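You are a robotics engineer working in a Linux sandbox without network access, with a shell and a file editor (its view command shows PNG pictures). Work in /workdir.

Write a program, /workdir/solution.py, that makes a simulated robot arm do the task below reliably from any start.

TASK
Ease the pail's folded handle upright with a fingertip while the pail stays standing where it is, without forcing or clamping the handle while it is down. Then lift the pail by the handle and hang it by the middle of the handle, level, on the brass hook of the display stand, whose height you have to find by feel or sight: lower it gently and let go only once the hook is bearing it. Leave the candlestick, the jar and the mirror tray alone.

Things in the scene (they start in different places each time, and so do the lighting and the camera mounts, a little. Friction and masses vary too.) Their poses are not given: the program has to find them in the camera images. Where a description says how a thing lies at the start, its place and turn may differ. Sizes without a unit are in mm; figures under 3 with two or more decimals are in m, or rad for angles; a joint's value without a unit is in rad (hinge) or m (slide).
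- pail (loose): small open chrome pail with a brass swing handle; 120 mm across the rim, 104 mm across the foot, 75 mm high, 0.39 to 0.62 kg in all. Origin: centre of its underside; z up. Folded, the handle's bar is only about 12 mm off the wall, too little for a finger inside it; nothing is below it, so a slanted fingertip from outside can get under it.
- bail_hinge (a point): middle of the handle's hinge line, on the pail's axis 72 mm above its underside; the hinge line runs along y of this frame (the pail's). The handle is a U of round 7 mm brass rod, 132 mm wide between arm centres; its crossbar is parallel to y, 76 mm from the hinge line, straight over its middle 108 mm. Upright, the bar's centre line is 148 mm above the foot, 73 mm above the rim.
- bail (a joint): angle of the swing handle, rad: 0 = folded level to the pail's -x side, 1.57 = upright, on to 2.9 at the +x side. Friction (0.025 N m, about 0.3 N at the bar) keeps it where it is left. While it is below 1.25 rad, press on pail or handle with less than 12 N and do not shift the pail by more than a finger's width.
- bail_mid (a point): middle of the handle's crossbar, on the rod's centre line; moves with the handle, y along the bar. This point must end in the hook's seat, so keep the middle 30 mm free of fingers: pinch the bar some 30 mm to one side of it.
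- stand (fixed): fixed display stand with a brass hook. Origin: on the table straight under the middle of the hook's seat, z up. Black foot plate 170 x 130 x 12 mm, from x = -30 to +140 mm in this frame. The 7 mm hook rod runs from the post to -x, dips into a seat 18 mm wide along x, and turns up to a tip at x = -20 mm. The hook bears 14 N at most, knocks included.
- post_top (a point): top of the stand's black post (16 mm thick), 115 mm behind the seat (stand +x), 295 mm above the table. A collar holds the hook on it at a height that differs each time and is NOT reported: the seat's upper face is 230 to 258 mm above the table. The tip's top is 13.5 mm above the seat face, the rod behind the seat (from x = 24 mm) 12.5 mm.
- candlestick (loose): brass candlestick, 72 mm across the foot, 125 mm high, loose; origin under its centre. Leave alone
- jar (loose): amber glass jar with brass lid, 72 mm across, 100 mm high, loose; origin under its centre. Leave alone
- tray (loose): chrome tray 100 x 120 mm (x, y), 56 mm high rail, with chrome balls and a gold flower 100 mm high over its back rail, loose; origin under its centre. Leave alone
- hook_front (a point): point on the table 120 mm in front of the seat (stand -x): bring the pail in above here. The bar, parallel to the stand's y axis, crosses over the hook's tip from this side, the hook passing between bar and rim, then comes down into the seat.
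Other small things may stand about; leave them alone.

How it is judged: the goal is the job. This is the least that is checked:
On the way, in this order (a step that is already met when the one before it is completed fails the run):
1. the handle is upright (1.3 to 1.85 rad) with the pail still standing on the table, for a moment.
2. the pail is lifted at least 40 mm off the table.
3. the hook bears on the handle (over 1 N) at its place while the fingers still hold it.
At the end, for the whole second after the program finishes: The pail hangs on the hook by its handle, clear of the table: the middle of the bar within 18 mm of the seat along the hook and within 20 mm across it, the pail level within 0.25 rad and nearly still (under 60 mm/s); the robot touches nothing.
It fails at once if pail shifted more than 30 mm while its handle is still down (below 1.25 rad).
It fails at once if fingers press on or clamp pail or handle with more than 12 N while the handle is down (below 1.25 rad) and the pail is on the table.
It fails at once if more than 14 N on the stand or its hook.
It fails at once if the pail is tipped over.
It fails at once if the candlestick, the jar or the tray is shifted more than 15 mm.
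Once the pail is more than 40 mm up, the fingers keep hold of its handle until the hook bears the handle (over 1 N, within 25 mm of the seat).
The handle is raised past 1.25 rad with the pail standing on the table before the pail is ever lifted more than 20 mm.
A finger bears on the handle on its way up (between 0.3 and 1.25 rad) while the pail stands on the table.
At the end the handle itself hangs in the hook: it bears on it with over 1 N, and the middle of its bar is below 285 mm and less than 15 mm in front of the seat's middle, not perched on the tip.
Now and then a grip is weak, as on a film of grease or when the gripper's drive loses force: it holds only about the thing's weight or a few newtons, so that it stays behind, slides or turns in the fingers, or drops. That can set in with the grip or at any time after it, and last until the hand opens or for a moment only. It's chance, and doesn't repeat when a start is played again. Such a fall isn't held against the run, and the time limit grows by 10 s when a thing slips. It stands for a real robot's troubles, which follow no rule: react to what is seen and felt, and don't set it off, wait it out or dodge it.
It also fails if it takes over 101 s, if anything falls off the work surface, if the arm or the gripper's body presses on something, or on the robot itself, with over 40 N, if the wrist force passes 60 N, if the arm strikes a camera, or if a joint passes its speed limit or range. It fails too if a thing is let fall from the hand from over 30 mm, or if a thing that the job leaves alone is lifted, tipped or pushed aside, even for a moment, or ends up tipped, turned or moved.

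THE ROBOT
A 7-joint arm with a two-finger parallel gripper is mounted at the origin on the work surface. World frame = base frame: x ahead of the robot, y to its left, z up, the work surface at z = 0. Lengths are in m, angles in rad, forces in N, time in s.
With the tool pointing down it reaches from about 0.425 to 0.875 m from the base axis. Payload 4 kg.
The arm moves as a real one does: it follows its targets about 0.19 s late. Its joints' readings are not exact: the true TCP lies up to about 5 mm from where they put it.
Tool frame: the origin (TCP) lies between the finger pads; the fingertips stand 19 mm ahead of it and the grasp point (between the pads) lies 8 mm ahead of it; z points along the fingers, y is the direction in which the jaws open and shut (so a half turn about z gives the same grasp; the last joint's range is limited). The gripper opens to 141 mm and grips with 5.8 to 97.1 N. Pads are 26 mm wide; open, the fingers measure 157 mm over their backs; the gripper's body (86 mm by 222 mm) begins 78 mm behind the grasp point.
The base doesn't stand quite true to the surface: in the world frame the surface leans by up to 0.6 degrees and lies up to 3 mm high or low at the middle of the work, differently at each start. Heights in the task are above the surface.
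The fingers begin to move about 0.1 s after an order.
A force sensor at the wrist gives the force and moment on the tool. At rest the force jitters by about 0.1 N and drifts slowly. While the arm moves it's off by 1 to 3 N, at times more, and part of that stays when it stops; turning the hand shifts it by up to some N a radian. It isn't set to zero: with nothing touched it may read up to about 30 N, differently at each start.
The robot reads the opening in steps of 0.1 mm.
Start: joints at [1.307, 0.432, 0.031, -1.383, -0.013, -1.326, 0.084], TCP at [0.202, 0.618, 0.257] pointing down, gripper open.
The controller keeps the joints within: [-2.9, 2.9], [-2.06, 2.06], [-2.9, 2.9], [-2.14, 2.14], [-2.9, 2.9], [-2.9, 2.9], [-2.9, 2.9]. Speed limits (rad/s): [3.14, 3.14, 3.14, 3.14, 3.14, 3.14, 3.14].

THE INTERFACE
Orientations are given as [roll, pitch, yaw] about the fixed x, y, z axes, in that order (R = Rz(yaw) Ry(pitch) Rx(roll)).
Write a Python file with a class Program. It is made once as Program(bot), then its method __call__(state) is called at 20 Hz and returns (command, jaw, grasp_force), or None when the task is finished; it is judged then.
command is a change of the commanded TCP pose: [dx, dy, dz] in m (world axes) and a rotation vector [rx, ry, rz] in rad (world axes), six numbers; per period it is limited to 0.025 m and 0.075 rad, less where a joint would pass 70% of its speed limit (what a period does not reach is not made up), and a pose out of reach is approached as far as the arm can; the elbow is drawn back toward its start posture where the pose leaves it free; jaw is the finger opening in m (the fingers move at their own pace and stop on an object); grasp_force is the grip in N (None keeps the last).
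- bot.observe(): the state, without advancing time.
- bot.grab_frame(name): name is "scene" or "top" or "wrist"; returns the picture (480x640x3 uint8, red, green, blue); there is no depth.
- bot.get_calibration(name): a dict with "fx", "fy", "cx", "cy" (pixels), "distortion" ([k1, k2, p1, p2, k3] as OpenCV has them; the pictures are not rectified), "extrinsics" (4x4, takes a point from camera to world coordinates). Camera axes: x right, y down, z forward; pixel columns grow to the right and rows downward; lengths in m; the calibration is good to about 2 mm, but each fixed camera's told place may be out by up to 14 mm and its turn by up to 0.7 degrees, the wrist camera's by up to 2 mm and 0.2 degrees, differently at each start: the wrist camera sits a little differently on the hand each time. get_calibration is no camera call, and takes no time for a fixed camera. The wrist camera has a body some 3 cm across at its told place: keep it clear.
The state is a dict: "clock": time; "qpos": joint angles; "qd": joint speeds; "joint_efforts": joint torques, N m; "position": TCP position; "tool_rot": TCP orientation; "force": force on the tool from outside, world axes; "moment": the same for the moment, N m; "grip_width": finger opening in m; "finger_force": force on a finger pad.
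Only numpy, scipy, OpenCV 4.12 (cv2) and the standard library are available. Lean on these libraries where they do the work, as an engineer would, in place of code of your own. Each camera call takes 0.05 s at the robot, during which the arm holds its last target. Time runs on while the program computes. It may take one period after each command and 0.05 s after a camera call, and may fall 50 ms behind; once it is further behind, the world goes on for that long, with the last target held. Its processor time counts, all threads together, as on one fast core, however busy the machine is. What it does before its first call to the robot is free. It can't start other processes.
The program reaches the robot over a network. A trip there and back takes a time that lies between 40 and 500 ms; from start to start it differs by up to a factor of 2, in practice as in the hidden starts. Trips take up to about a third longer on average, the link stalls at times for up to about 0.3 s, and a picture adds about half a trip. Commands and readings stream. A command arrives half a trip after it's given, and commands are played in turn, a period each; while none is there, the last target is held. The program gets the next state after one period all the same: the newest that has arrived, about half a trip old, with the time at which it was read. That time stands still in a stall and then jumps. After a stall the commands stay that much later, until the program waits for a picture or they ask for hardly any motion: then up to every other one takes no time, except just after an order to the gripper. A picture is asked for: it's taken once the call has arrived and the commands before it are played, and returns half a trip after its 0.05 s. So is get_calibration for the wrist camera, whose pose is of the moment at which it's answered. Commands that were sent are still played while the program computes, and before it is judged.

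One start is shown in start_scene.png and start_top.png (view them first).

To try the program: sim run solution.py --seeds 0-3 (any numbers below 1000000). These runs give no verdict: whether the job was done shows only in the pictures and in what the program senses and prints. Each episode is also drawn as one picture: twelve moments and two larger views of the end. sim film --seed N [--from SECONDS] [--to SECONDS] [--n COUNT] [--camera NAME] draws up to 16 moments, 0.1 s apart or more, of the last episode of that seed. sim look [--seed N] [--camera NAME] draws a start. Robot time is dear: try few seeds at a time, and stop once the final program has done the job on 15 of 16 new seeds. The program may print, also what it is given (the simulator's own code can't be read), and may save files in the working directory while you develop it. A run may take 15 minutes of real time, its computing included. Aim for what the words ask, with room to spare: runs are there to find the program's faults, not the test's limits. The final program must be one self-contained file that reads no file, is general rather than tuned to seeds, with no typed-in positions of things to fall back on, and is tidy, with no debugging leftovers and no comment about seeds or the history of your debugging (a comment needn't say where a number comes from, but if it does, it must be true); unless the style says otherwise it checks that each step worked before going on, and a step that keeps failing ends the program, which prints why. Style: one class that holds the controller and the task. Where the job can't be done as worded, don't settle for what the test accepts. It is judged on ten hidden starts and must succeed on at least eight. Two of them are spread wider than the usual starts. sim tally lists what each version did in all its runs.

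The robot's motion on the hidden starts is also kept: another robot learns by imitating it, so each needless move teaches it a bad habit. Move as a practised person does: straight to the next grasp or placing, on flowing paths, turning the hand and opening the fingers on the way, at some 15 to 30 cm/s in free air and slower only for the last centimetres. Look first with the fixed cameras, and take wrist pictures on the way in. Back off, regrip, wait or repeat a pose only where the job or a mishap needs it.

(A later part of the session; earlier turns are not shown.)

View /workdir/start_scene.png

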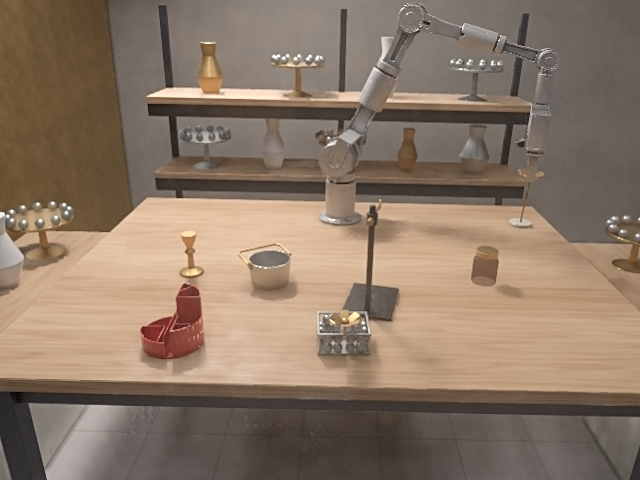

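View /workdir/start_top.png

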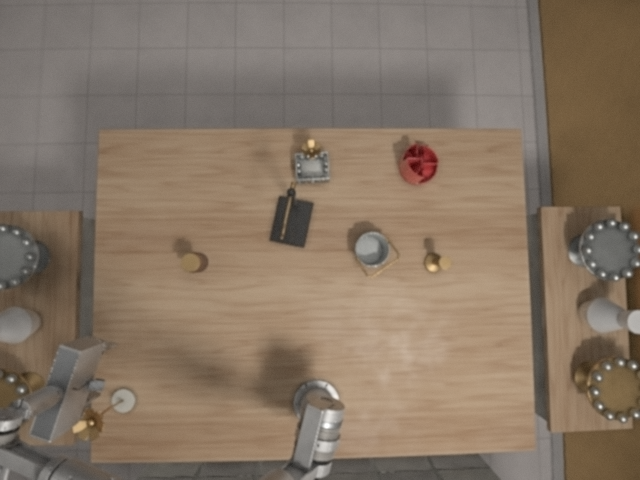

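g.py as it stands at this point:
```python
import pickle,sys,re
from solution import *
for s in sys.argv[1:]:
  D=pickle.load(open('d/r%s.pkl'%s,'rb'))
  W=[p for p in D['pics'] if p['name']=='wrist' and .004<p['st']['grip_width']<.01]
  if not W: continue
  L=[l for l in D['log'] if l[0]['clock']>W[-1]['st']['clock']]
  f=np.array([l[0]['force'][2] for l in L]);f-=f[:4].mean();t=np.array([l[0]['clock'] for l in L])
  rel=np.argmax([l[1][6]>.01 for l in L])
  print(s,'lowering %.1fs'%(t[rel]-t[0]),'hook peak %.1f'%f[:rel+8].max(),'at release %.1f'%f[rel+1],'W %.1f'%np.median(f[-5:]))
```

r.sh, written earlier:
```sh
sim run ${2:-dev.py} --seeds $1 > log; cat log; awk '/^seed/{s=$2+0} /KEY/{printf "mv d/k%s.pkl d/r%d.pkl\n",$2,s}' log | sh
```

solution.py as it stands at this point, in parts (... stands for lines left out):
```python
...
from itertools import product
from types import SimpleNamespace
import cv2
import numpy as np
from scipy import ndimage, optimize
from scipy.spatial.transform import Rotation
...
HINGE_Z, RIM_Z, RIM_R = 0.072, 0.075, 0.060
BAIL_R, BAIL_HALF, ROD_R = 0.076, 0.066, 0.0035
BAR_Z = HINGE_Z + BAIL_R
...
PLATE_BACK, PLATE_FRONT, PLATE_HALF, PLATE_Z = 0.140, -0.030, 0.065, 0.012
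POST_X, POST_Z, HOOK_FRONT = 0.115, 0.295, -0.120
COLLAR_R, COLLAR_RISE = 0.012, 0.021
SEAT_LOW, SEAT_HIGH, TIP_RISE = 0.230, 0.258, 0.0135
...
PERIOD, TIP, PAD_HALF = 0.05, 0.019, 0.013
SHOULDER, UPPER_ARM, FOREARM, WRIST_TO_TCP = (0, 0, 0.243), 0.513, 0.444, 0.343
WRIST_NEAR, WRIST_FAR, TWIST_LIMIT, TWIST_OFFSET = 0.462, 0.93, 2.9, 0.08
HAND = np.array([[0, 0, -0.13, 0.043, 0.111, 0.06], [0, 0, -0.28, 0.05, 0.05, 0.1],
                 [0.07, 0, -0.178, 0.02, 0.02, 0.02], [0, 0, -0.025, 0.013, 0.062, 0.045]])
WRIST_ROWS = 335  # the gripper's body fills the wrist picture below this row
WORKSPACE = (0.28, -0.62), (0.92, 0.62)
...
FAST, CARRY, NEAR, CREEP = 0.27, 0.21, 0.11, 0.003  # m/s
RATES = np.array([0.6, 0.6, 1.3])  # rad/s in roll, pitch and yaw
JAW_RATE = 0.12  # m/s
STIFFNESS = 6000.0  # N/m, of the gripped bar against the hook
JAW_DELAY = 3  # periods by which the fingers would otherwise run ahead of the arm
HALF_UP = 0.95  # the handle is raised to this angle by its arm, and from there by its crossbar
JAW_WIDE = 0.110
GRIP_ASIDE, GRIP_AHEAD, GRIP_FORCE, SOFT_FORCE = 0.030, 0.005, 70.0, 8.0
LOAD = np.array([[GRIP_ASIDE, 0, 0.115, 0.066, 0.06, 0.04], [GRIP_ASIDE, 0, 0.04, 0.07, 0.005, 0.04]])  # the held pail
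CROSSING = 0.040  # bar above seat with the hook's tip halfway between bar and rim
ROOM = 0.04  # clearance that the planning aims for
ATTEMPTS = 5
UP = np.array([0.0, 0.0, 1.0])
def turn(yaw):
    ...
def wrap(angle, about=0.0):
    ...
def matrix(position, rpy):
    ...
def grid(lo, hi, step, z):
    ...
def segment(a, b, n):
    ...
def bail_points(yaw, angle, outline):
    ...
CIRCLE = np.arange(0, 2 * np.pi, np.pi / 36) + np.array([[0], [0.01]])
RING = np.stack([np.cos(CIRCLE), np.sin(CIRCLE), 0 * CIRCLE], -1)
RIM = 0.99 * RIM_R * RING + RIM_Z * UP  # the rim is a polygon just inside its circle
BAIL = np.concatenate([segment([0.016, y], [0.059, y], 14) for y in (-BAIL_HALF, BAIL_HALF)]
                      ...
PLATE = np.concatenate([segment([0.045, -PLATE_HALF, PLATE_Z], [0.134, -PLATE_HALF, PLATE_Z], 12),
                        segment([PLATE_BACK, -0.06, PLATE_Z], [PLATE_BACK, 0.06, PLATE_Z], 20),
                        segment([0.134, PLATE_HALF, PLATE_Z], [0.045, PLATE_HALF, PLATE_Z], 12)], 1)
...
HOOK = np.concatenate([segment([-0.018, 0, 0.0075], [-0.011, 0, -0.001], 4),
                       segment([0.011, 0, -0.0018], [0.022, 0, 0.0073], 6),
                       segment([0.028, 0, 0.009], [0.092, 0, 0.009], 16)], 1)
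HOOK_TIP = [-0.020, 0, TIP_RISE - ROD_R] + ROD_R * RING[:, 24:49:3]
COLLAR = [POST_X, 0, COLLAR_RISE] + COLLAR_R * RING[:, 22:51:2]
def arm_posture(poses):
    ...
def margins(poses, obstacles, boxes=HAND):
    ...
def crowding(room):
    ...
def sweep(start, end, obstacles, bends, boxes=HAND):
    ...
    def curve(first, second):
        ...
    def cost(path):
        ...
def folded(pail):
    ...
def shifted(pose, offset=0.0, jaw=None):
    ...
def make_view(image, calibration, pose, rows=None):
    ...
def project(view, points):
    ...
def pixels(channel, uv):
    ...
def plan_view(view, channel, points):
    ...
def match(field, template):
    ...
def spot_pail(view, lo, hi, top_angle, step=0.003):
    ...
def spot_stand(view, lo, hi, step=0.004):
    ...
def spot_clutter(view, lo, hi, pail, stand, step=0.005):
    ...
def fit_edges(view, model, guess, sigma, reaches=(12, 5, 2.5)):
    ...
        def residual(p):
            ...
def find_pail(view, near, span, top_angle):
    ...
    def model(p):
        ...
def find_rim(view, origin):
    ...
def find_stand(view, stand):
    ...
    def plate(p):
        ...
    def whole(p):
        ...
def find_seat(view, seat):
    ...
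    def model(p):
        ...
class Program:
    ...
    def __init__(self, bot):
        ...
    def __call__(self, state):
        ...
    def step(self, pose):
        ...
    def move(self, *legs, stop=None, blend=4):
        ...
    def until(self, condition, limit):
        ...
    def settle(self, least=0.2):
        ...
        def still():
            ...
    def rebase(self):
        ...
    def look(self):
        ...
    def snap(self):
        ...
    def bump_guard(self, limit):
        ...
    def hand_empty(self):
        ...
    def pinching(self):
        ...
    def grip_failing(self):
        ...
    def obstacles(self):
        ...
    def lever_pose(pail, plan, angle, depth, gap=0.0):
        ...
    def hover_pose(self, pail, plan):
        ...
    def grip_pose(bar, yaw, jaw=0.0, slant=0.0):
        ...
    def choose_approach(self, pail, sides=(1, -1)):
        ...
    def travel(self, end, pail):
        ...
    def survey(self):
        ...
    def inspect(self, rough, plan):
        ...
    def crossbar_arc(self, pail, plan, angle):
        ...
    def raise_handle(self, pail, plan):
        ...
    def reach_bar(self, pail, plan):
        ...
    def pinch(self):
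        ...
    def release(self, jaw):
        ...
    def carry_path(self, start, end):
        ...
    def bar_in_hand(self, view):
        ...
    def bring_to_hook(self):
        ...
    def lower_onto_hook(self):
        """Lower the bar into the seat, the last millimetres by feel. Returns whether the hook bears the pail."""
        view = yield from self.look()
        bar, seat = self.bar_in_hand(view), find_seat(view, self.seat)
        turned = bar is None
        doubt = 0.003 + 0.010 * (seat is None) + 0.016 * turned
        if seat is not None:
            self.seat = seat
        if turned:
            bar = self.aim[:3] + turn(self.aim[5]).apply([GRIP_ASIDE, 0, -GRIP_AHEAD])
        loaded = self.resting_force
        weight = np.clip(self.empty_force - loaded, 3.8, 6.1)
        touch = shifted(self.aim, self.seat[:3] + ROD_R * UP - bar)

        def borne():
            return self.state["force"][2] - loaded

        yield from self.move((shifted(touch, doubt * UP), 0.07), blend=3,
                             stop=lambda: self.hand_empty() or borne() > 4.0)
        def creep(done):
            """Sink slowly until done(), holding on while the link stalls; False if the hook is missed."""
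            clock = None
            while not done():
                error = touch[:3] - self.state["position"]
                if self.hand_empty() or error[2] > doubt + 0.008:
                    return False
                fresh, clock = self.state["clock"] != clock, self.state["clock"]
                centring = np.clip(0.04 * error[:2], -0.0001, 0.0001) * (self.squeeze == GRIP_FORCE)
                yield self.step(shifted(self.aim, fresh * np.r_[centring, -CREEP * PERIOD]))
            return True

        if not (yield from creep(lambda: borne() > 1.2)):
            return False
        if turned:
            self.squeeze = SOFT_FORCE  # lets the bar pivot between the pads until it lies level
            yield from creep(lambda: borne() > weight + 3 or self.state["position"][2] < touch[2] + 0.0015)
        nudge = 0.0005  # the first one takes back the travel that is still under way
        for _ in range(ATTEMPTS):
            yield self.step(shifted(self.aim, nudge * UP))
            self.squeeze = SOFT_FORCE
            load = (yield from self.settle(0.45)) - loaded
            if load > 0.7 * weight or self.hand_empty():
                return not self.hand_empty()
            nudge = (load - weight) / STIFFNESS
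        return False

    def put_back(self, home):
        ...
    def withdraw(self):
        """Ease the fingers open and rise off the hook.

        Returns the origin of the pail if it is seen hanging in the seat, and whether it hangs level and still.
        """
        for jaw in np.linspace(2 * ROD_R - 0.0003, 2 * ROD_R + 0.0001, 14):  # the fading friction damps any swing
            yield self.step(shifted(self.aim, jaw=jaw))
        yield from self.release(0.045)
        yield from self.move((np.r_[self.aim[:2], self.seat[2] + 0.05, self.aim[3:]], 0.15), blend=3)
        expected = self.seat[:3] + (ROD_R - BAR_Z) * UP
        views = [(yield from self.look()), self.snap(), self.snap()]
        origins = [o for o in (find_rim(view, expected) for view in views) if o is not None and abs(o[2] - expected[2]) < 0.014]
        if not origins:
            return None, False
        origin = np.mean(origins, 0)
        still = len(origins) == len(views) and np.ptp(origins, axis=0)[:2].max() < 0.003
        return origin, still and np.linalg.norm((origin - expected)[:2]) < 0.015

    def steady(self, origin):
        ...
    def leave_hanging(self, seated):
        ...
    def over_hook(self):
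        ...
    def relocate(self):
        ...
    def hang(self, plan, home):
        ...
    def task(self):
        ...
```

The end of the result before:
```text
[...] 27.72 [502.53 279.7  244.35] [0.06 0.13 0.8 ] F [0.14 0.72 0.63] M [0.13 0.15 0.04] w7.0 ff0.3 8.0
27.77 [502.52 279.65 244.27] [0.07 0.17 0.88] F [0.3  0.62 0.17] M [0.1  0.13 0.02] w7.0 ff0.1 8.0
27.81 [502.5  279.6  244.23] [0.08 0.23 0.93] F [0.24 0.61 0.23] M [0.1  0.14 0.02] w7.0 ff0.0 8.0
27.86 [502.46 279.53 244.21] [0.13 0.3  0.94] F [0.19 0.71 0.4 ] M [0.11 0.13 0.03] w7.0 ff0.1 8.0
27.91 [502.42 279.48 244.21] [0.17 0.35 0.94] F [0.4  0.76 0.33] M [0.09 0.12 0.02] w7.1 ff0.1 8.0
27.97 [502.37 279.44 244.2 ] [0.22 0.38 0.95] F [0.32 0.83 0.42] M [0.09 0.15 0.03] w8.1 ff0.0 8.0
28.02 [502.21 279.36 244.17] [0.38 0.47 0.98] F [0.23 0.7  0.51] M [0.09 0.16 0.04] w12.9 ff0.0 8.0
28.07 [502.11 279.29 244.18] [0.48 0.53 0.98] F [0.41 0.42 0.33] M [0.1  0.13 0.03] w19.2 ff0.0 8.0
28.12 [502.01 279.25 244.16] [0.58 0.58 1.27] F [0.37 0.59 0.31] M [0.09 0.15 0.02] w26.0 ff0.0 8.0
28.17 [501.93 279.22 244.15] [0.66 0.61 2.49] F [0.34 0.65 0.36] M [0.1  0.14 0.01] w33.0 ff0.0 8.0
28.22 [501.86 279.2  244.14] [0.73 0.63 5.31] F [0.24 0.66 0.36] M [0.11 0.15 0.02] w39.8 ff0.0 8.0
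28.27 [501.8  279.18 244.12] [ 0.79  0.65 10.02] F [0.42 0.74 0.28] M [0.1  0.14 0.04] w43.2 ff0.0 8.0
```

```bash
cd /workdir; python3 - <<'E'
s=open('solution.py').read()
def rep(a,b):
    global s
    assert s.count(a)==1,a
    s=s.replace(a,b)
rep("nudge = 0.0005","nudge = 0.0008")
rep("if load > 0.7 * weight or","if load > 0.6 * weight or")
rep("(load - weight) / STIFFNESS","(load - 0.8 * weight) / STIFFNESS")
rep(".max() < 0.003",".max() < 0.0035")
open('solution.py','w').write(s)
E
sh r.sh 28,30-32 | grep -E "seed.*ran|SWING|Stead|hangs|Giv|lower|Err|Sett|slid|firm"; python3 g.py 28 30 31 32; cat solution.py; awk 'length>120' solution.py
```

```text
seed 28: ran (25.9 s, 0.39 s of it while the program computed)
    20.59 lower_onto_hook True [0.5036 0.2783 0.2479] Fz 5.6
    SWING mean [0.1 1.2 0.1] ptp [1.2 0.3 0.4]
    The pail hangs on the hook.
seed 30: ran (26.46 s, 0.43 s of it while the program computed)
    20.75 lower_onto_hook True [0.5455 0.2217 0.2389] Fz 5.5
    SWING mean [ 0.8 -1.   1. ] ptp [0.3 0.  0.2]
    The pail hangs on the hook.
seed 31: ran (27.83 s, 0.51 s of it while the program computed)
    22.25 lower_onto_hook True [ 0.5894 -0.2474  0.258 ] Fz 3.3
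    SWING mean [0.4 0.9 1.2] ptp [0.7 0.2 0.4]
    The pail hangs on the hook.
seed 32: ran (26.83 s, 0.51 s of it while the program computed)
    20.97 lower_onto_hook True [ 0.536  -0.2852  0.241 ] Fz 4.9
    SWING mean [ 0.3  0.3 -0.1] ptp [0.9 0.  0.3]
    The pail hangs on the hook.
28 lowering 3.4s hook peak 6.5 at release 4.7 W 5.2
30 lowering 3.7s hook peak 7.3 at release 6.5 W 6.0
31 lowering 4.7s hook peak 5.2 at release 4.8 W 5.3
32 lowering 3.2s hook peak 7.0 at release 5.4 W 5.1
"""Raise a pail's folded handle with a fingertip, then hang the pail on the stand's hook.

A hand pose is the vector [x, y, z, roll, pitch, yaw, jaw opening]; lengths are in m.
"""
from itertools import product
from types import SimpleNamespace

import cv2
import numpy as np
from scipy import ndimage, optimize
from scipy.spatial.transform import Rotation

# Pail and handle (the bail).
HINGE_Z, RIM_Z, RIM_R = 0.072, 0.075, 0.060
BAIL_R, BAIL_HALF, ROD_R = 0.076, 0.066, 0.0035
BAR_Z = HINGE_Z + BAIL_R

# Stand.
PLATE_BACK, PLATE_FRONT, PLATE_HALF, PLATE_Z = 0.140, -0.030, 0.065, 0.012
POST_X, POST_Z, HOOK_FRONT = 0.115, 0.295, -0.120
COLLAR_R, COLLAR_RISE = 0.012, 0.021
SEAT_LOW, SEAT_HIGH, TIP_RISE = 0.230, 0.258, 0.0135

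# Robot. Boxes are (centre, half size) in the tool frame: body, wrist, camera, fingers.
PERIOD, TIP, PAD_HALF = 0.05, 0.019, 0.013
SHOULDER, UPPER_ARM, FOREARM, WRIST_TO_TCP = (0, 0, 0.243), 0.513, 0.444, 0.343
WRIST_NEAR, WRIST_FAR, TWIST_LIMIT, TWIST_OFFSET = 0.462, 0.93, 2.9, 0.08
HAND = np.array([[0, 0, -0.13, 0.043, 0.111, 0.06], [0, 0, -0.28, 0.05, 0.05, 0.1],
                 [0.07, 0, -0.178, 0.02, 0.02, 0.02], [0, 0, -0.025, 0.013, 0.062, 0.045]])
WRIST_ROWS = 335  # the gripper's body fills the wrist picture below this row
WORKSPACE = (0.28, -0.62), (0.92, 0.62)

# Motion.
FAST, CARRY, NEAR, CREEP = 0.27, 0.21, 0.11, 0.003  # m/s
RATES = np.array([0.6, 0.6, 1.3])  # rad/s in roll, pitch and yaw
JAW_RATE = 0.12  # m/s
STIFFNESS = 6000.0  # N/m, of the gripped bar against the hook
JAW_DELAY = 3  # periods by which the fingers would otherwise run ahead of the arm
HALF_UP = 0.95  # the handle is raised to this angle by its arm, and from there by its crossbar
JAW_WIDE = 0.110
GRIP_ASIDE, GRIP_AHEAD, GRIP_FORCE, SOFT_FORCE = 0.030, 0.005, 70.0, 8.0
LOAD = np.array([[GRIP_ASIDE, 0, 0.115, 0.066, 0.06, 0.04], [GRIP_ASIDE, 0, 0.04, 0.07, 0.005, 0.04]])  # the held pail
CROSSING = 0.040  # bar above seat with the hook's tip halfway between bar and rim
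ROOM = 0.04  # clearance that the planning aims for
ATTEMPTS = 5
UP = np.array([0.0, 0.0, 1.0])


# ---------------------------------------------------------------- geometry

def turn(yaw):
    return Rotation.from_rotvec(yaw * UP)


def wrap(angle, about=0.0):
    return about + (angle - about + np.pi) % (2 * np.pi) - np.pi


def matrix(position, rpy):
    m = np.eye(4)
    m[:3, :3], m[:3, 3] = Rotation.from_euler("xyz", rpy).as_matrix(), position
    return m


def grid(lo, hi, step, z):
    x, y = np.meshgrid(np.arange(lo[0], hi[0], step), np.arange(lo[1], hi[1], step), indexing="ij")
    return np.dstack([x, y, np.full_like(x, z)])


def segment(a, b, n):
    """n points from a to b and, as a second layer, their neighbours along the line."""
    points, along = np.linspace(a, b, n), np.subtract(b, a)
    return np.stack([points, points + 0.001 * along / np.linalg.norm(along)])


def bail_points(yaw, angle, outline):
    """Points (distance from the hinge line, y) of the handle, about the origin of a level pail."""
    r, y = outline[..., 0], outline[..., 1]
    x = -r * np.cos(angle)
    return np.stack(np.broadcast_arrays(x * np.cos(yaw) - y * np.sin(yaw), x * np.sin(yaw) + y * np.cos(yaw),
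                                        HINGE_Z + r * np.sin(angle)), -1)


CIRCLE = np.arange(0, 2 * np.pi, np.pi / 36) + np.array([[0], [0.01]])
RING = np.stack([np.cos(CIRCLE), np.sin(CIRCLE), 0 * CIRCLE], -1)
RIM = 0.99 * RIM_R * RING + RIM_Z * UP  # the rim is a polygon just inside its circle
BAIL = np.concatenate([segment([0.016, y], [0.059, y], 14) for y in (-BAIL_HALF, BAIL_HALF)]
                      + [segment([BAIL_R, -0.049], [BAIL_R, 0.049], 28)], 1)
PLATE = np.concatenate([segment([0.045, -PLATE_HALF, PLATE_Z], [0.134, -PLATE_HALF, PLATE_Z], 12),
                        segment([PLATE_BACK, -0.06, PLATE_Z], [PLATE_BACK, 0.06, PLATE_Z], 20),
                        segment([0.134, PLATE_HALF, PLATE_Z], [0.045, PLATE_HALF, PLATE_Z], 12)], 1)
# The hook about the middle of the seat's face: its rod, the round end of its tip, the near edge of its collar's top.
HOOK = np.concatenate([segment([-0.018, 0, 0.0075], [-0.011, 0, -0.001], 4),
                       segment([0.011, 0, -0.0018], [0.022, 0, 0.0073], 6),
                       segment([0.028, 0, 0.009], [0.092, 0, 0.009], 16)], 1)
HOOK_TIP = [-0.020, 0, TIP_RISE - ROD_R] + ROD_R * RING[:, 24:49:3]
COLLAR = [POST_X, 0, COLLAR_RISE] + COLLAR_R * RING[:, 22:51:2]


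def arm_posture(poses):
    """The wrist's place about the shoulder and the angle of the last joint, with the elbow straight above the arm."""
    rot = Rotation.from_euler("xyz", poses[:, 3:6]).as_matrix()
    wrist = poses[:, :3] - WRIST_TO_TCP * rot[:, :, 2] - SHOULDER
    reach, bearing = np.linalg.norm(wrist, axis=1), np.arctan2(wrist[:, 1], wrist[:, 0])
    bend = np.arccos(np.clip((reach ** 2 + FOREARM ** 2 - UPPER_ARM ** 2) / (2 * reach * FOREARM), -1, 1))
    slope = np.arcsin(wrist[:, 2] / reach) - bend
    forearm = np.c_[np.cos(slope) * np.cos(bearing), np.cos(slope) * np.sin(bearing), np.sin(slope)]
    twist = np.arctan2((forearm * rot[:, :, 1]).sum(1), (forearm * rot[:, :, 0]).sum(1))
    return wrist, wrap(TWIST_OFFSET - twist, bearing - poses[:, 5])


def margins(poses, obstacles, boxes=HAND):
    """The room at each pose, in m: to the obstacle points and to the limits of the arm."""
    local = (obstacles - poses[:, None, :3]) @ Rotation.from_euler("xyz", poses[:, 3:6]).as_matrix()
    d = np.abs(local[:, :, None] - boxes[:, :3]) - boxes[:, 3:]
    clear = np.linalg.norm(np.maximum(d, 0), axis=-1) + np.minimum(d.max(-1), 0)
    wrist, twist = arm_posture(poses)
    reach = np.linalg.norm(wrist, axis=1)
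    off_axis = np.linalg.norm(wrist[:, :2], axis=1)  # near the base axis the arm has to swing fast
    return np.min([clear.min((1, 2)), 1.3 * (reach - WRIST_NEAR), WRIST_FAR - reach,
                   0.2 * (TWIST_LIMIT - np.abs(twist)), 0.15 * (off_axis - 0.15)], 0)


def crowding(room):
    return (np.clip(1 - room / ROOM, 0, None) ** 3).sum()


def sweep(start, end, obstacles, bends, boxes=HAND):
    """The best of a family of smooth curves: short, yet clear. A bend offsets the two Bezier control points."""
    t = np.linspace(0, 1, 21)[:, None]

    def curve(first, second):
        path = start + t * (end - start)
        path[:, :3] += 3 * t * (1 - t) * ((1 - t) * first + t * second)
        return path

    def cost(path):
        length = np.linalg.norm(np.diff(path[:, :3], axis=0), axis=1).sum()
        return length + 0.3 * crowding(margins(path, obstacles, boxes))

    middle, span = (start[:2] + end[:2]) / 2, np.linalg.norm(end[:2] - start[:2]) / 2
    distance = np.linalg.norm(obstacles[:, :2] - middle, axis=1)
    obstacles = obstacles[distance <= max(span + 0.25, distance.min())]
    return min((curve(*bend) for bend in bends), key=cost)


def folded(pail):
    return pail[4] < HALF_UP - 0.15


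def shifted(pose, offset=0.0, jaw=None):
    return np.r_[pose[:3] + offset, pose[3:6], pose[6] if jaw is None else jaw]


# ---------------------------------------------------------------- vision

def make_view(image, calibration, pose, rows=None):
    """A picture as log-colour channels, which shadows hardly change."""
    r, g, b = cv2.split(np.log(cv2.GaussianBlur(image[:rows].astype(np.float32), (0, 0), 0.7) + 6))
    return SimpleNamespace(cal=calibration, pose=pose, warm=r - b, brass=g - b - 0.8 * (r - g), light=(r + g + b) / 3)


def project(view, points):
    p = (points - view.pose[:3, 3]) @ view.pose[:3, :3]
    uv = p[..., :2] / np.maximum(p[..., 2:], 0.01)
    r2 = np.minimum((uv ** 2).sum(-1, keepdims=True), 2.0)
    c = view.cal
    k1, k2 = c["distortion"][:2]
    return uv * (1 + k1 * r2 + k2 * r2 ** 2) * [c["fx"], c["fy"]] + [c["cx"], c["cy"]]


def pixels(channel, uv):
    return ndimage.map_coordinates(channel, [uv[..., 1], uv[..., 0]], order=1, cval=np.nan)


def plan_view(view, channel, points):
    """The channel at a grid of world points, relative to the table's own value."""
    values = pixels(channel, project(view, points))
    return np.nan_to_num(values - np.nanmedian(values)).astype(np.float32)


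def match(field, template):
    """Normalised correlation that stays low where the field is flat."""
    t = (template - template.mean()).astype(np.float32)
    mean, square = (cv2.blur(f, t.shape, borderType=cv2.BORDER_CONSTANT) for f in (field, field ** 2))
    spread = np.sqrt(square - mean ** 2 + 0.03 ** 2)
    return cv2.filter2D(field, -1, t, borderType=cv2.BORDER_CONSTANT) / (t.size * t.std() * spread)


def spot_pail(view, lo, hi, top_angle, step=0.003):
    """Rough [x, y, z, yaw, handle angle]: a grey disc with a brass U on it. None if there is none."""
    points = grid(lo, hi, step, RIM_Z)
    n = int(0.085 / step)
    disc = np.hypot(*np.mgrid[-n:n + 1, -n:n + 1]) * step < RIM_R - 0.002
    score = match(np.clip(-plan_view(view, view.warm, points), 0, 0.6), disc)
    width = 2 * int(2 * ROD_R * view.cal["fx"] / (view.pose[2, 3] - BAR_Z)) + 5
    ridge = np.sqrt(np.abs(cv2.morphologyEx(view.brass, cv2.MORPH_TOPHAT, np.ones((width, width), np.uint8))))
    yaws, angles = np.arange(-np.pi, np.pi, 0.05), np.arange(0, top_angle, 0.08)
    outlines = bail_points(yaws[:, None, None], angles[:, None], BAIL[0, ::2])
    found = []
    while score.max() > 0.55 and len(found) < 3:
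        i = np.unravel_index(score.argmax(), score.shape)
        origin = points[i] - RIM_Z * UP
        handle = np.nan_to_num(pixels(ridge, project(view, origin + outlines))).mean(-1)
        j, k = np.unravel_index(handle.argmax(), handle.shape)
        found.append((score[i] + 2 * handle[j, k], np.r_[origin, yaws[j], angles[k]]))
        score[np.linalg.norm(points - points[i], axis=-1) < 0.09] = 0
    return max(found, key=lambda f: f[0])[1] if found else None


def spot_stand(view, lo, hi, step=0.004):
    """Rough [x, y, z, yaw] from the black foot plate, the hook facing the robot. None if there is none."""
    points = grid(lo, hi, step, PLATE_Z)
    dark = np.clip(-plan_view(view, view.light, points), 0, 0.9) * (plan_view(view, view.warm, points) < 0.15)
    n = int(0.125 / step)
    window = grid([-n * step] * 2, [(n + 0.5) * step] * 2, step, 0)
    half, middle = (PLATE_BACK - PLATE_FRONT) / 2, (PLATE_BACK + PLATE_FRONT) / 2
    found = []
    for yaw in np.arange(-1.0, 1.01, 0.05):
        outside = (np.abs(window @ turn(yaw).as_matrix())[..., :2] - [half, PLATE_HALF]).max(-1)
        score = match(dark, np.clip(0.5 - outside / step, 0, 1))
        i = np.unravel_index(score.argmax(), score.shape)
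        found.append((score[i], np.r_[points[i] - turn(yaw).apply([middle, 0, PLATE_Z]), yaw]))
    score, stand = max(found, key=lambda f: f[0])
    return stand if score > 0.6 else None


def spot_clutter(view, lo, hi, pail, stand, step=0.005):
    """Obstacle points: brass or coloured things as tall as the candlestick, grey ones as tall as the tray's rail."""
    points = grid(lo, hi, step, 0.055)
    brass, warm = (plan_view(view, c, points) for c in (view.brass, view.warm))
    off_pail = np.linalg.norm(points[..., :2] - pail[:2], axis=-1) > 0.085
    off_plate = (np.abs((points - stand[:3]) @ turn(stand[3]).as_matrix() - [0.055, 0, 0])[..., :2] > [0.1, 0.085]).any(-1)
    grey = ndimage.binary_opening((warm < -0.2) & off_pail & off_plate, np.ones((4, 4)))
    clutter = list(points[grey & ~ndimage.binary_erosion(grey)][::3])
    coloured = (brass - cv2.blur(np.clip(brass, -0.04, 0.04), (41, 41)) > 0.045) | (warm > 0.15)
    coloured = ndimage.binary_opening(coloured & off_pail, np.ones((4, 4)))
    labels, n = ndimage.label(ndimage.binary_closing(coloured, iterations=2))
    for blob in (points[labels == i + 1] for i in range(n)):
        if len(blob) > 40:
            radius = max(0.036, 0.9 * step * np.sqrt(len(blob) / np.pi))
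            for r, z in ((radius, 0.05), (radius, 0.1), (radius - 0.012, 0.125)):
                clutter += list(np.r_[blob.mean(0)[:2], z] + r * RING[0, ::9])
    return np.reshape(clutter, (-1, 3))


def fit_edges(view, model, guess, sigma, reaches=(12, 5, 2.5)):
    """Fit a model's outlines to the picture; returns its parameters and each outline's share of points on an edge.

    model(x) lists (points as segment() gives them, channel, radius): rods of that radius, bright in the
    channel, or for radius 0 the anticlockwise boundary of a dark region. sigma is the guess's uncertainty.
    """
    x = guess = np.array(guess, float)
    for reach in reaches:
        t = np.arange(-reach, reach + 0.1, 0.25)
        targets, normals, seen = [], [], []
        for points, channel, radius in model(x):
            uv, ahead = project(view, points)
            n = (ahead - uv) @ [[0, 1], [-1, 0]]
            n /= np.linalg.norm(n, axis=1, keepdims=True)
            half = radius * view.cal["fx"] / ((points[0] - view.pose[:3, 3]) @ view.pose[:3, 2:3])
            a, b, c, d = (pixels(channel, uv[:, None] + (t + s)[..., None] * n[:, None])
                          for s in (-half - 1, -half + 1, half - 1, half + 1))
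            response = np.sqrt(np.clip(b - a, 0, None) * np.clip(c - d, 0, None)) if radius else b - a
            response = ndimage.gaussian_filter1d(np.nan_to_num(response), 2)
            k = response.argmax(1)
            targets.append(uv + t[k, None] * n)
            normals.append(n)
            seen.append((response.max(1) > 0.025) & (k > 0) & (k < len(t) - 1))
        target, normal, ok = (np.concatenate(a) for a in (targets, normals, seen))

        def residual(p):
            uv = project(view, np.concatenate([outline[0][0] for outline in model(p)]))
            return np.r_[((uv - target) * normal).sum(1) * ok, 0.5 * (p - guess) / sigma]

        result = optimize.least_squares(residual, x, x_scale=sigma, loss="cauchy", f_scale=reach / 4, max_nfev=12)
        x = result.x
    good = ok & (np.abs(result.fun[:len(ok)]) < 1.3)
    return x, [g.mean() for g in np.split(good, np.cumsum([len(s) for s in seen])[:-1])]
< truncated lines 300-544 >
...:
                return pail
        raise RuntimeError("the wrist camera does not show the pail and its handle")

    def crossbar_arc(self, pail, plan, angle):
        """Poses that take the crossbar from this angle to upright: the fingers, astride it, close as the hand rises.

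        The hand rises a little faster than the bar, so that the pad's friction helps the bar up and spares the pail.
        """
        yaw = wrap(pail[3] - plan.side * np.pi / 2, plan.yaw)
        poses = []
        for a in np.linspace(min(angle, 1.5), 1.5, 9):
            bar = pail[:3] + (HINGE_Z + BAIL_R * np.sin(a) - 0.026 * (1.5 - a)) * UP
            poses.append(self.grip_pose(bar, yaw, 2 * (BAIL_R * np.cos(a) + ROD_R), plan.grip_slant))
        return [shifted(poses[0], -0.006 * UP, poses[0][6] + 0.036)] + poses

    def raise_handle(self, pail, plan):
        """Slide a fingertip under the handle's arm and lift it, then change over to the crossbar.

        The finger draws back along itself as it lifts, so that friction cancels the slant's sideways push.
        """
        depths, angles = np.linspace(0.031, 0.018, 10), np.linspace(pail[4], HALF_UP, 10)
        arc = [self.lever_pose(pail, plan, angle, depth, -0.001) for angle, depth in zip(angles, depths)]
        above, under = (self.lever_pose(pail, plan, pail[4], depth, 0.006) for depth in (-0.035, 0.041))
        astride, *closing = self.crossbar_arc(pail, plan, HALF_UP)
        free = shifted(arc[-1], 0.002 * UP, astride[6])
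        if not (yield from self.move((above, 0.17), (under, 0.08), (arc[:2], 0.035), (arc[2:], 0.055), (free, NEAR),
                                     (free + 0.8 * (astride - free), NEAR), (astride, 0.035), (closing, 0.04),
                                     stop=self.bump_guard(10.0), blend=3)):
            yield from self.move((shifted(self.aim, 0.02 * UP, JAW_WIDE), NEAR))
            return False
        return True

    def reach_bar(self, pail, plan):
        """Come down astride a handle that is already half up or more, and bring it upright."""
        astride, *closing = self.crossbar_arc(pail, plan, pail[4])
        above = shifted(astride, -0.045 * matrix(astride[:3], astride[3:6])[:3, 2])
        return (yield from self.move((self.travel(above, pail), CARRY), (astride, 0.08), (closing, 0.04)))

    def pinch(self):
        """Close softly, and grip hard only with the upright bar between the pads."""
        self.empty_force = yield from self.settle()
        for _ in range(2):
            self.aim[6] = 0.0
            yield from self.until(lambda: self.hand_empty() or self.pinching(), 1.5)
            if self.hand_empty() or self.state["grip_width"] > 0.009:
                break
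            self.squeeze = GRIP_FORCE
            if (yield from self.until(lambda: self.state["finger_force"] > 0.7 * GRIP_FORCE, 0.8)):
                return True
            yield from self.release(0.03)
        return False

    def release(self, jaw):
        self.aim[6], self.squeeze = jaw, SOFT_FORCE
        if not (yield from self.until(lambda: self.state["grip_width"] > 0.02, 2.0)):
            raise RuntimeError("the gripper does not open")

    def carry_path(self, start, end):
        back = turn(self.stand[3]).apply([-1, 0, 0])
        bends = [(z * UP + k * x * back, x * back + z * UP / 2)
                 for x in (0.02, 0.08, 0.16) for z in (0.03, 0.08, 0.15) for k in (0, 1)]
        return sweep(start, end, self.obstacles(), bends, np.r_[HAND, LOAD])

    def bar_in_hand(self, view):
        """The middle of the held bar, from the rim under it. None if the pail has slid or turned in the fingers."""
        tool = matrix(self.aim[:3], self.aim[3:6])
        expected = np.array([GRIP_ASIDE, 0, GRIP_AHEAD])
        origin = find_rim(view, tool[:3, 3] + tool[:3, :3] @ expected - BAR_Z * UP)
        if origin is None:
            return None
        slip = (origin + BAR_Z * UP - tool[:3, 3]) @ tool[:3, :3] - expected
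        if abs(slip[0]) > 0.008 or abs(slip[2]) > 0.007:
            return None
        middle = tool[:3, 3] + tool[:3, :3] @ (expected + slip * [1, 0, 1])
        rod = segment(middle, middle + 0.04 * tool[:3, 0], 12)
        aside, _ = fit_edges(view, lambda p: [(rod + p * tool[:3, 1], view.warm, ROD_R)], [0.0], np.array([0.002]), (9, 3))
        return middle + aside * tool[:3, 1]

    def bring_to_hook(self):
        """Carry the pail round to the front of the hook, check the grip there and cross the tip.

        Returns False if the grip has given way or the hook is not found.
        """
        yaw = wrap(self.stand[3] + np.pi / 2 * np.sign(np.sin(self.aim[5] - self.stand[3])), self.aim[5])
        height = (SEAT_LOW + SEAT_HIGH) / 2 + CROSSING
        front, near = (self.grip_pose(self.stand[:3] + turn(self.stand[3]).apply([x, 0, height]), yaw)
                       for x in (HOOK_FRONT, -0.085))
        lift = shifted(self.aim, 0.03 * UP)
        if not (yield from self.move((lift, 0.08), (self.carry_path(lift, front), CARRY), (near, NEAR),
                                     stop=self.grip_failing, blend=7)):
            return False
        for _ in range(2):
            view = yield from self.look()
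            bar = self.bar_in_hand(view)
            if bar is None or self.grip_failing():
                return False
            seat = find_stand(view, self.stand)
            if seat is not None:
                break
        else:
            print("The hook is not to be seen.")
            return False
        self.seat, self.stand = seat, np.r_[seat[:2], self.stand[2], seat[3]]
        over = shifted(self.aim, seat[:3] + CROSSING * UP - bar)
        over[5] = wrap(seat[3] + np.pi / 2 * np.sign(np.sin(yaw - seat[3])), yaw)
        bumped = self.bump_guard(7.0)
        return (yield from self.move((over, NEAR), stop=lambda: self.hand_empty() or bumped()))

    def lower_onto_hook(self):
        """Lower the bar into the seat, the last millimetres by feel. Returns whether the hook bears the pail."""
        view = yield from self.look()
        bar, seat = self.bar_in_hand(view), find_seat(view, self.seat)
        turned = bar is None
        doubt = 0.003 + 0.010 * (seat is None) + 0.016 * turned
        if seat is not None:
            self.seat = seat
        if turned:
            bar = self.aim[:3] + turn(self.aim[5]).apply([GRIP_ASIDE, 0, -GRIP_AHEAD])
        loaded = self.resting_force
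        weight = np.clip(self.empty_force - loaded, 3.8, 6.1)
        touch = shifted(self.aim, self.seat[:3] + ROD_R * UP - bar)

        def borne():
            return self.state["force"][2] - loaded

        yield from self.move((shifted(touch, doubt * UP), 0.07), blend=3,
                             stop=lambda: self.hand_empty() or borne() > 4.0)
        def creep(done):
            """Sink slowly until done(), holding on while the link stalls; False if the hook is missed."""
            clock = None
            while not done():
                error = touch[:3] - self.state["position"]
                if self.hand_empty() or error[2] > doubt + 0.008:
                    return False
                fresh, clock = self.state["clock"] != clock, self.state["clock"]
                centring = np.clip(0.04 * error[:2], -0.0001, 0.0001) * (self.squeeze == GRIP_FORCE)
                yield self.step(shifted(self.aim, fresh * np.r_[centring, -CREEP * PERIOD]))
            return True

        if not (yield from creep(lambda: borne() > 1.2)):
            return False
        if turned:
            self.squeeze = SOFT_FORCE  # lets the bar pivot between the pads until it lies level
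            yield from creep(lambda: borne() > weight + 3 or self.state["position"][2] < touch[2] + 0.0015)
        nudge = 0.0008  # the first one takes back the travel that is still under way
        for _ in range(ATTEMPTS):
            yield self.step(shifted(self.aim, nudge * UP))
            self.squeeze = SOFT_FORCE
            load = (yield from self.settle(0.45)) - loaded
            if load > 0.6 * weight or self.hand_empty():
                return not self.hand_empty()
            nudge = (load - 0.8 * weight) / STIFFNESS
        return False

    def put_back(self, home):
        """Stand a badly held pail where it started, keeping the hand's hold and slant."""
        yaw = wrap(home[3] + np.pi / 2 * np.sign(np.sin(self.aim[5] - home[3])), self.aim[5])
        down = self.grip_pose(home[:3] + (BAR_Z + 0.001) * UP, yaw, slant=-self.aim[4])
        legs, self.squeeze = [], GRIP_FORCE
        if np.linalg.norm(self.aim[:2] - down[:2]) > 0.03:
            start = shifted(self.aim, max(down[2] + 0.03 - self.aim[2], 0) * UP)
            local = turn(self.stand[3]).inv().apply(start[:3] - self.stand[:3])
            if local[0] > HOOK_FRONT and abs(local[1]) < 0.08:
                if local[2] > SEAT_LOW:
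                    start[2] = max(start[2], self.stand[2] + SEAT_HIGH + 0.035)
                legs.append((start, NEAR))
                start = shifted(start, turn(self.stand[3]).apply([HOOK_FRONT - local[0], 0, 0]))
            legs += [(start, NEAR), (self.carry_path(start, shifted(down, 0.05 * UP)), CARRY)]
        if self.aim[2] > down[2] + 0.028 or legs:
            yield from self.move(*legs, (shifted(down, 0.028 * UP), NEAR), stop=self.hand_empty)
        if not self.hand_empty():
            self.squeeze = SOFT_FORCE  # lets a tilted pail right itself as it lands
            yield from self.move((down, 0.05), stop=self.hand_empty)
            yield from self.settle()

    def withdraw(self):
        """Ease the fingers open and rise off the hook.

        Returns the origin of the pail if it is seen hanging in the seat, and whether it hangs level and still.
        """
        for jaw in np.linspace(2 * ROD_R - 0.0003, 2 * ROD_R + 0.0001, 14):  # the fading friction damps any swing
            yield self.step(shifted(self.aim, jaw=jaw))
        yield from self.release(0.045)
        yield from self.move((np.r_[self.aim[:2], self.seat[2] + 0.05, self.aim[3:]], 0.15), blend=3)
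        expected = self.seat[:3] + (ROD_R - BAR_Z) * UP
        views = [(yield from self.look()), self.snap(), self.snap()]
        origins = [o for o in (find_rim(view, expected) for view in views) if o is not None and abs(o[2] - expected[2]) < 0.014]
        if not origins:
            return None, False
        origin = np.mean(origins, 0)
        still = len(origins) == len(views) and np.ptp(origins, axis=0)[:2].max() < 0.0035
        return origin, still and np.linalg.norm((origin - expected)[:2]) < 0.015

    def steady(self, origin):
        """Take soft hold of the hanging pail, to stop its swinging."""
        bar = np.r_[self.seat[:2], origin[2] + BAR_Z]
        yield from self.move((self.grip_pose(bar, self.aim[5], self.aim[6]), 0.08), stop=self.bump_guard(5.0))
        yield from self.settle()
        self.aim[6] = 0.0
        yield from self.until(lambda: self.hand_empty() or self.pinching(), 1.5)
        yield from self.until(lambda: False, 0.5)

    def leave_hanging(self, seated):
        """Let go at the hook, steadying the pail if it swings or got there by itself. False if it is not there."""
        for _ in range(ATTEMPTS):
            origin, calm = yield from self.withdraw()
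            if origin is None:
                return False
            if calm and seated:
                return True
            print("Steadying the pail.")
            yield from self.steady(origin)
            seated = True
        raise RuntimeError("the pail does not come to hang level and still")

    def over_hook(self):
        return self.seat is not None and np.linalg.norm(self.state["position"][:2] - self.seat[:2]) < 0.045

    def relocate(self):
        """After a mishap, look down on the place where the pail was last; returns the pail."""
        below = self.state["position"] + turn(self.aim[5]).apply([GRIP_ASIDE, 0, 0])
        yield from self.release(JAW_WIDE)
        for height in (0.25, 0.37):
            above = np.r_[self.aim[:2], max(self.aim[2], height), self.aim[3:]]
            yield from self.move((above, CARRY))
            pail = find_pail((yield from self.look()), below, 0.22, np.pi / 2 + 0.05)
            if pail is not None:
                return pail
        raise RuntimeError("the pail is not standing anywhere under the hand")

    def hang(self, plan, home):
        """Take the gripped pail to the hook and leave it there. False if it ends up on the table again."""
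        seated = not plan.grip_slant and (yield from self.bring_to_hook()) and (yield from self.lower_onto_hook())
        if not seated and self.hand_empty():
            print("The handle slid out of the fingers.")
        elif not seated:
            print("Setting the pail down for a new grip.")
            yield from self.put_back(home)
        return self.over_hook() and (yield from self.leave_hanging(seated))

    def task(self):
        pail, home = self.survey(), None
        for _ in range(ATTEMPTS):
            plan = self.choose_approach(pail)
            if folded(pail):
                rough, pail = pail, (yield from self.inspect(pail, plan))
                if home is None:
                    home = pail
                    self.stand[:3] += pail[:3] - rough[:3]  # the overhead camera's error is common to all it saw
                    self.clutter += pail[:3] - rough[:3]
                plan = self.choose_approach(pail, [plan.side])
                blocked = plan.room < 0.003 and self.choose_approach(pail).side != plan.side
                if blocked or abs(wrap(pail[3] - rough[3])) > 0.6:
                    continue  # seen from close by, it is better taken from elsewhere
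            if plan.room < -0.008:
                raise RuntimeError("there is no room for the hand at the pail's handle")
            astride = yield from (self.raise_handle if folded(pail) else self.reach_bar)(pail, plan)
            if not (astride and (yield from self.pinch())):
                print("No firm hold on the handle.")
            elif (yield from self.hang(plan, home)):
                print("The pail hangs on the hook.")
                return
            pail = yield from self.relocate()
        raise RuntimeError(f"the pail is not on the hook after {ATTEMPTS} attempts")
    off_plate = (np.abs((points - stand[:3]) @ turn(stand[3]).as_matrix() - [0.055, 0, 0])[..., :2] > [0.1, 0.085]).any(-1)
        rpy = [np.pi + plan.roll * (1 - rise), -plan.slant, wrap(pail[3] + plan.side * (plan.skew - np.pi / 2), plan.yaw)]
                    room = np.r_[room, margins(np.array(poses + [self.lever_pose(pail, plan, HALF_UP, 0.02)]), obstacles)]
        aside, _ = fit_edges(view, lambda p: [(rod + p * tool[:3, 1], view.warm, ROD_R)], [0.0], np.array([0.002]), (9, 3))
        origins = [o for o in (find_rim(view, expected) for view in views) if o is not None and abs(o[2] - expected[2]) < 0.014]
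```

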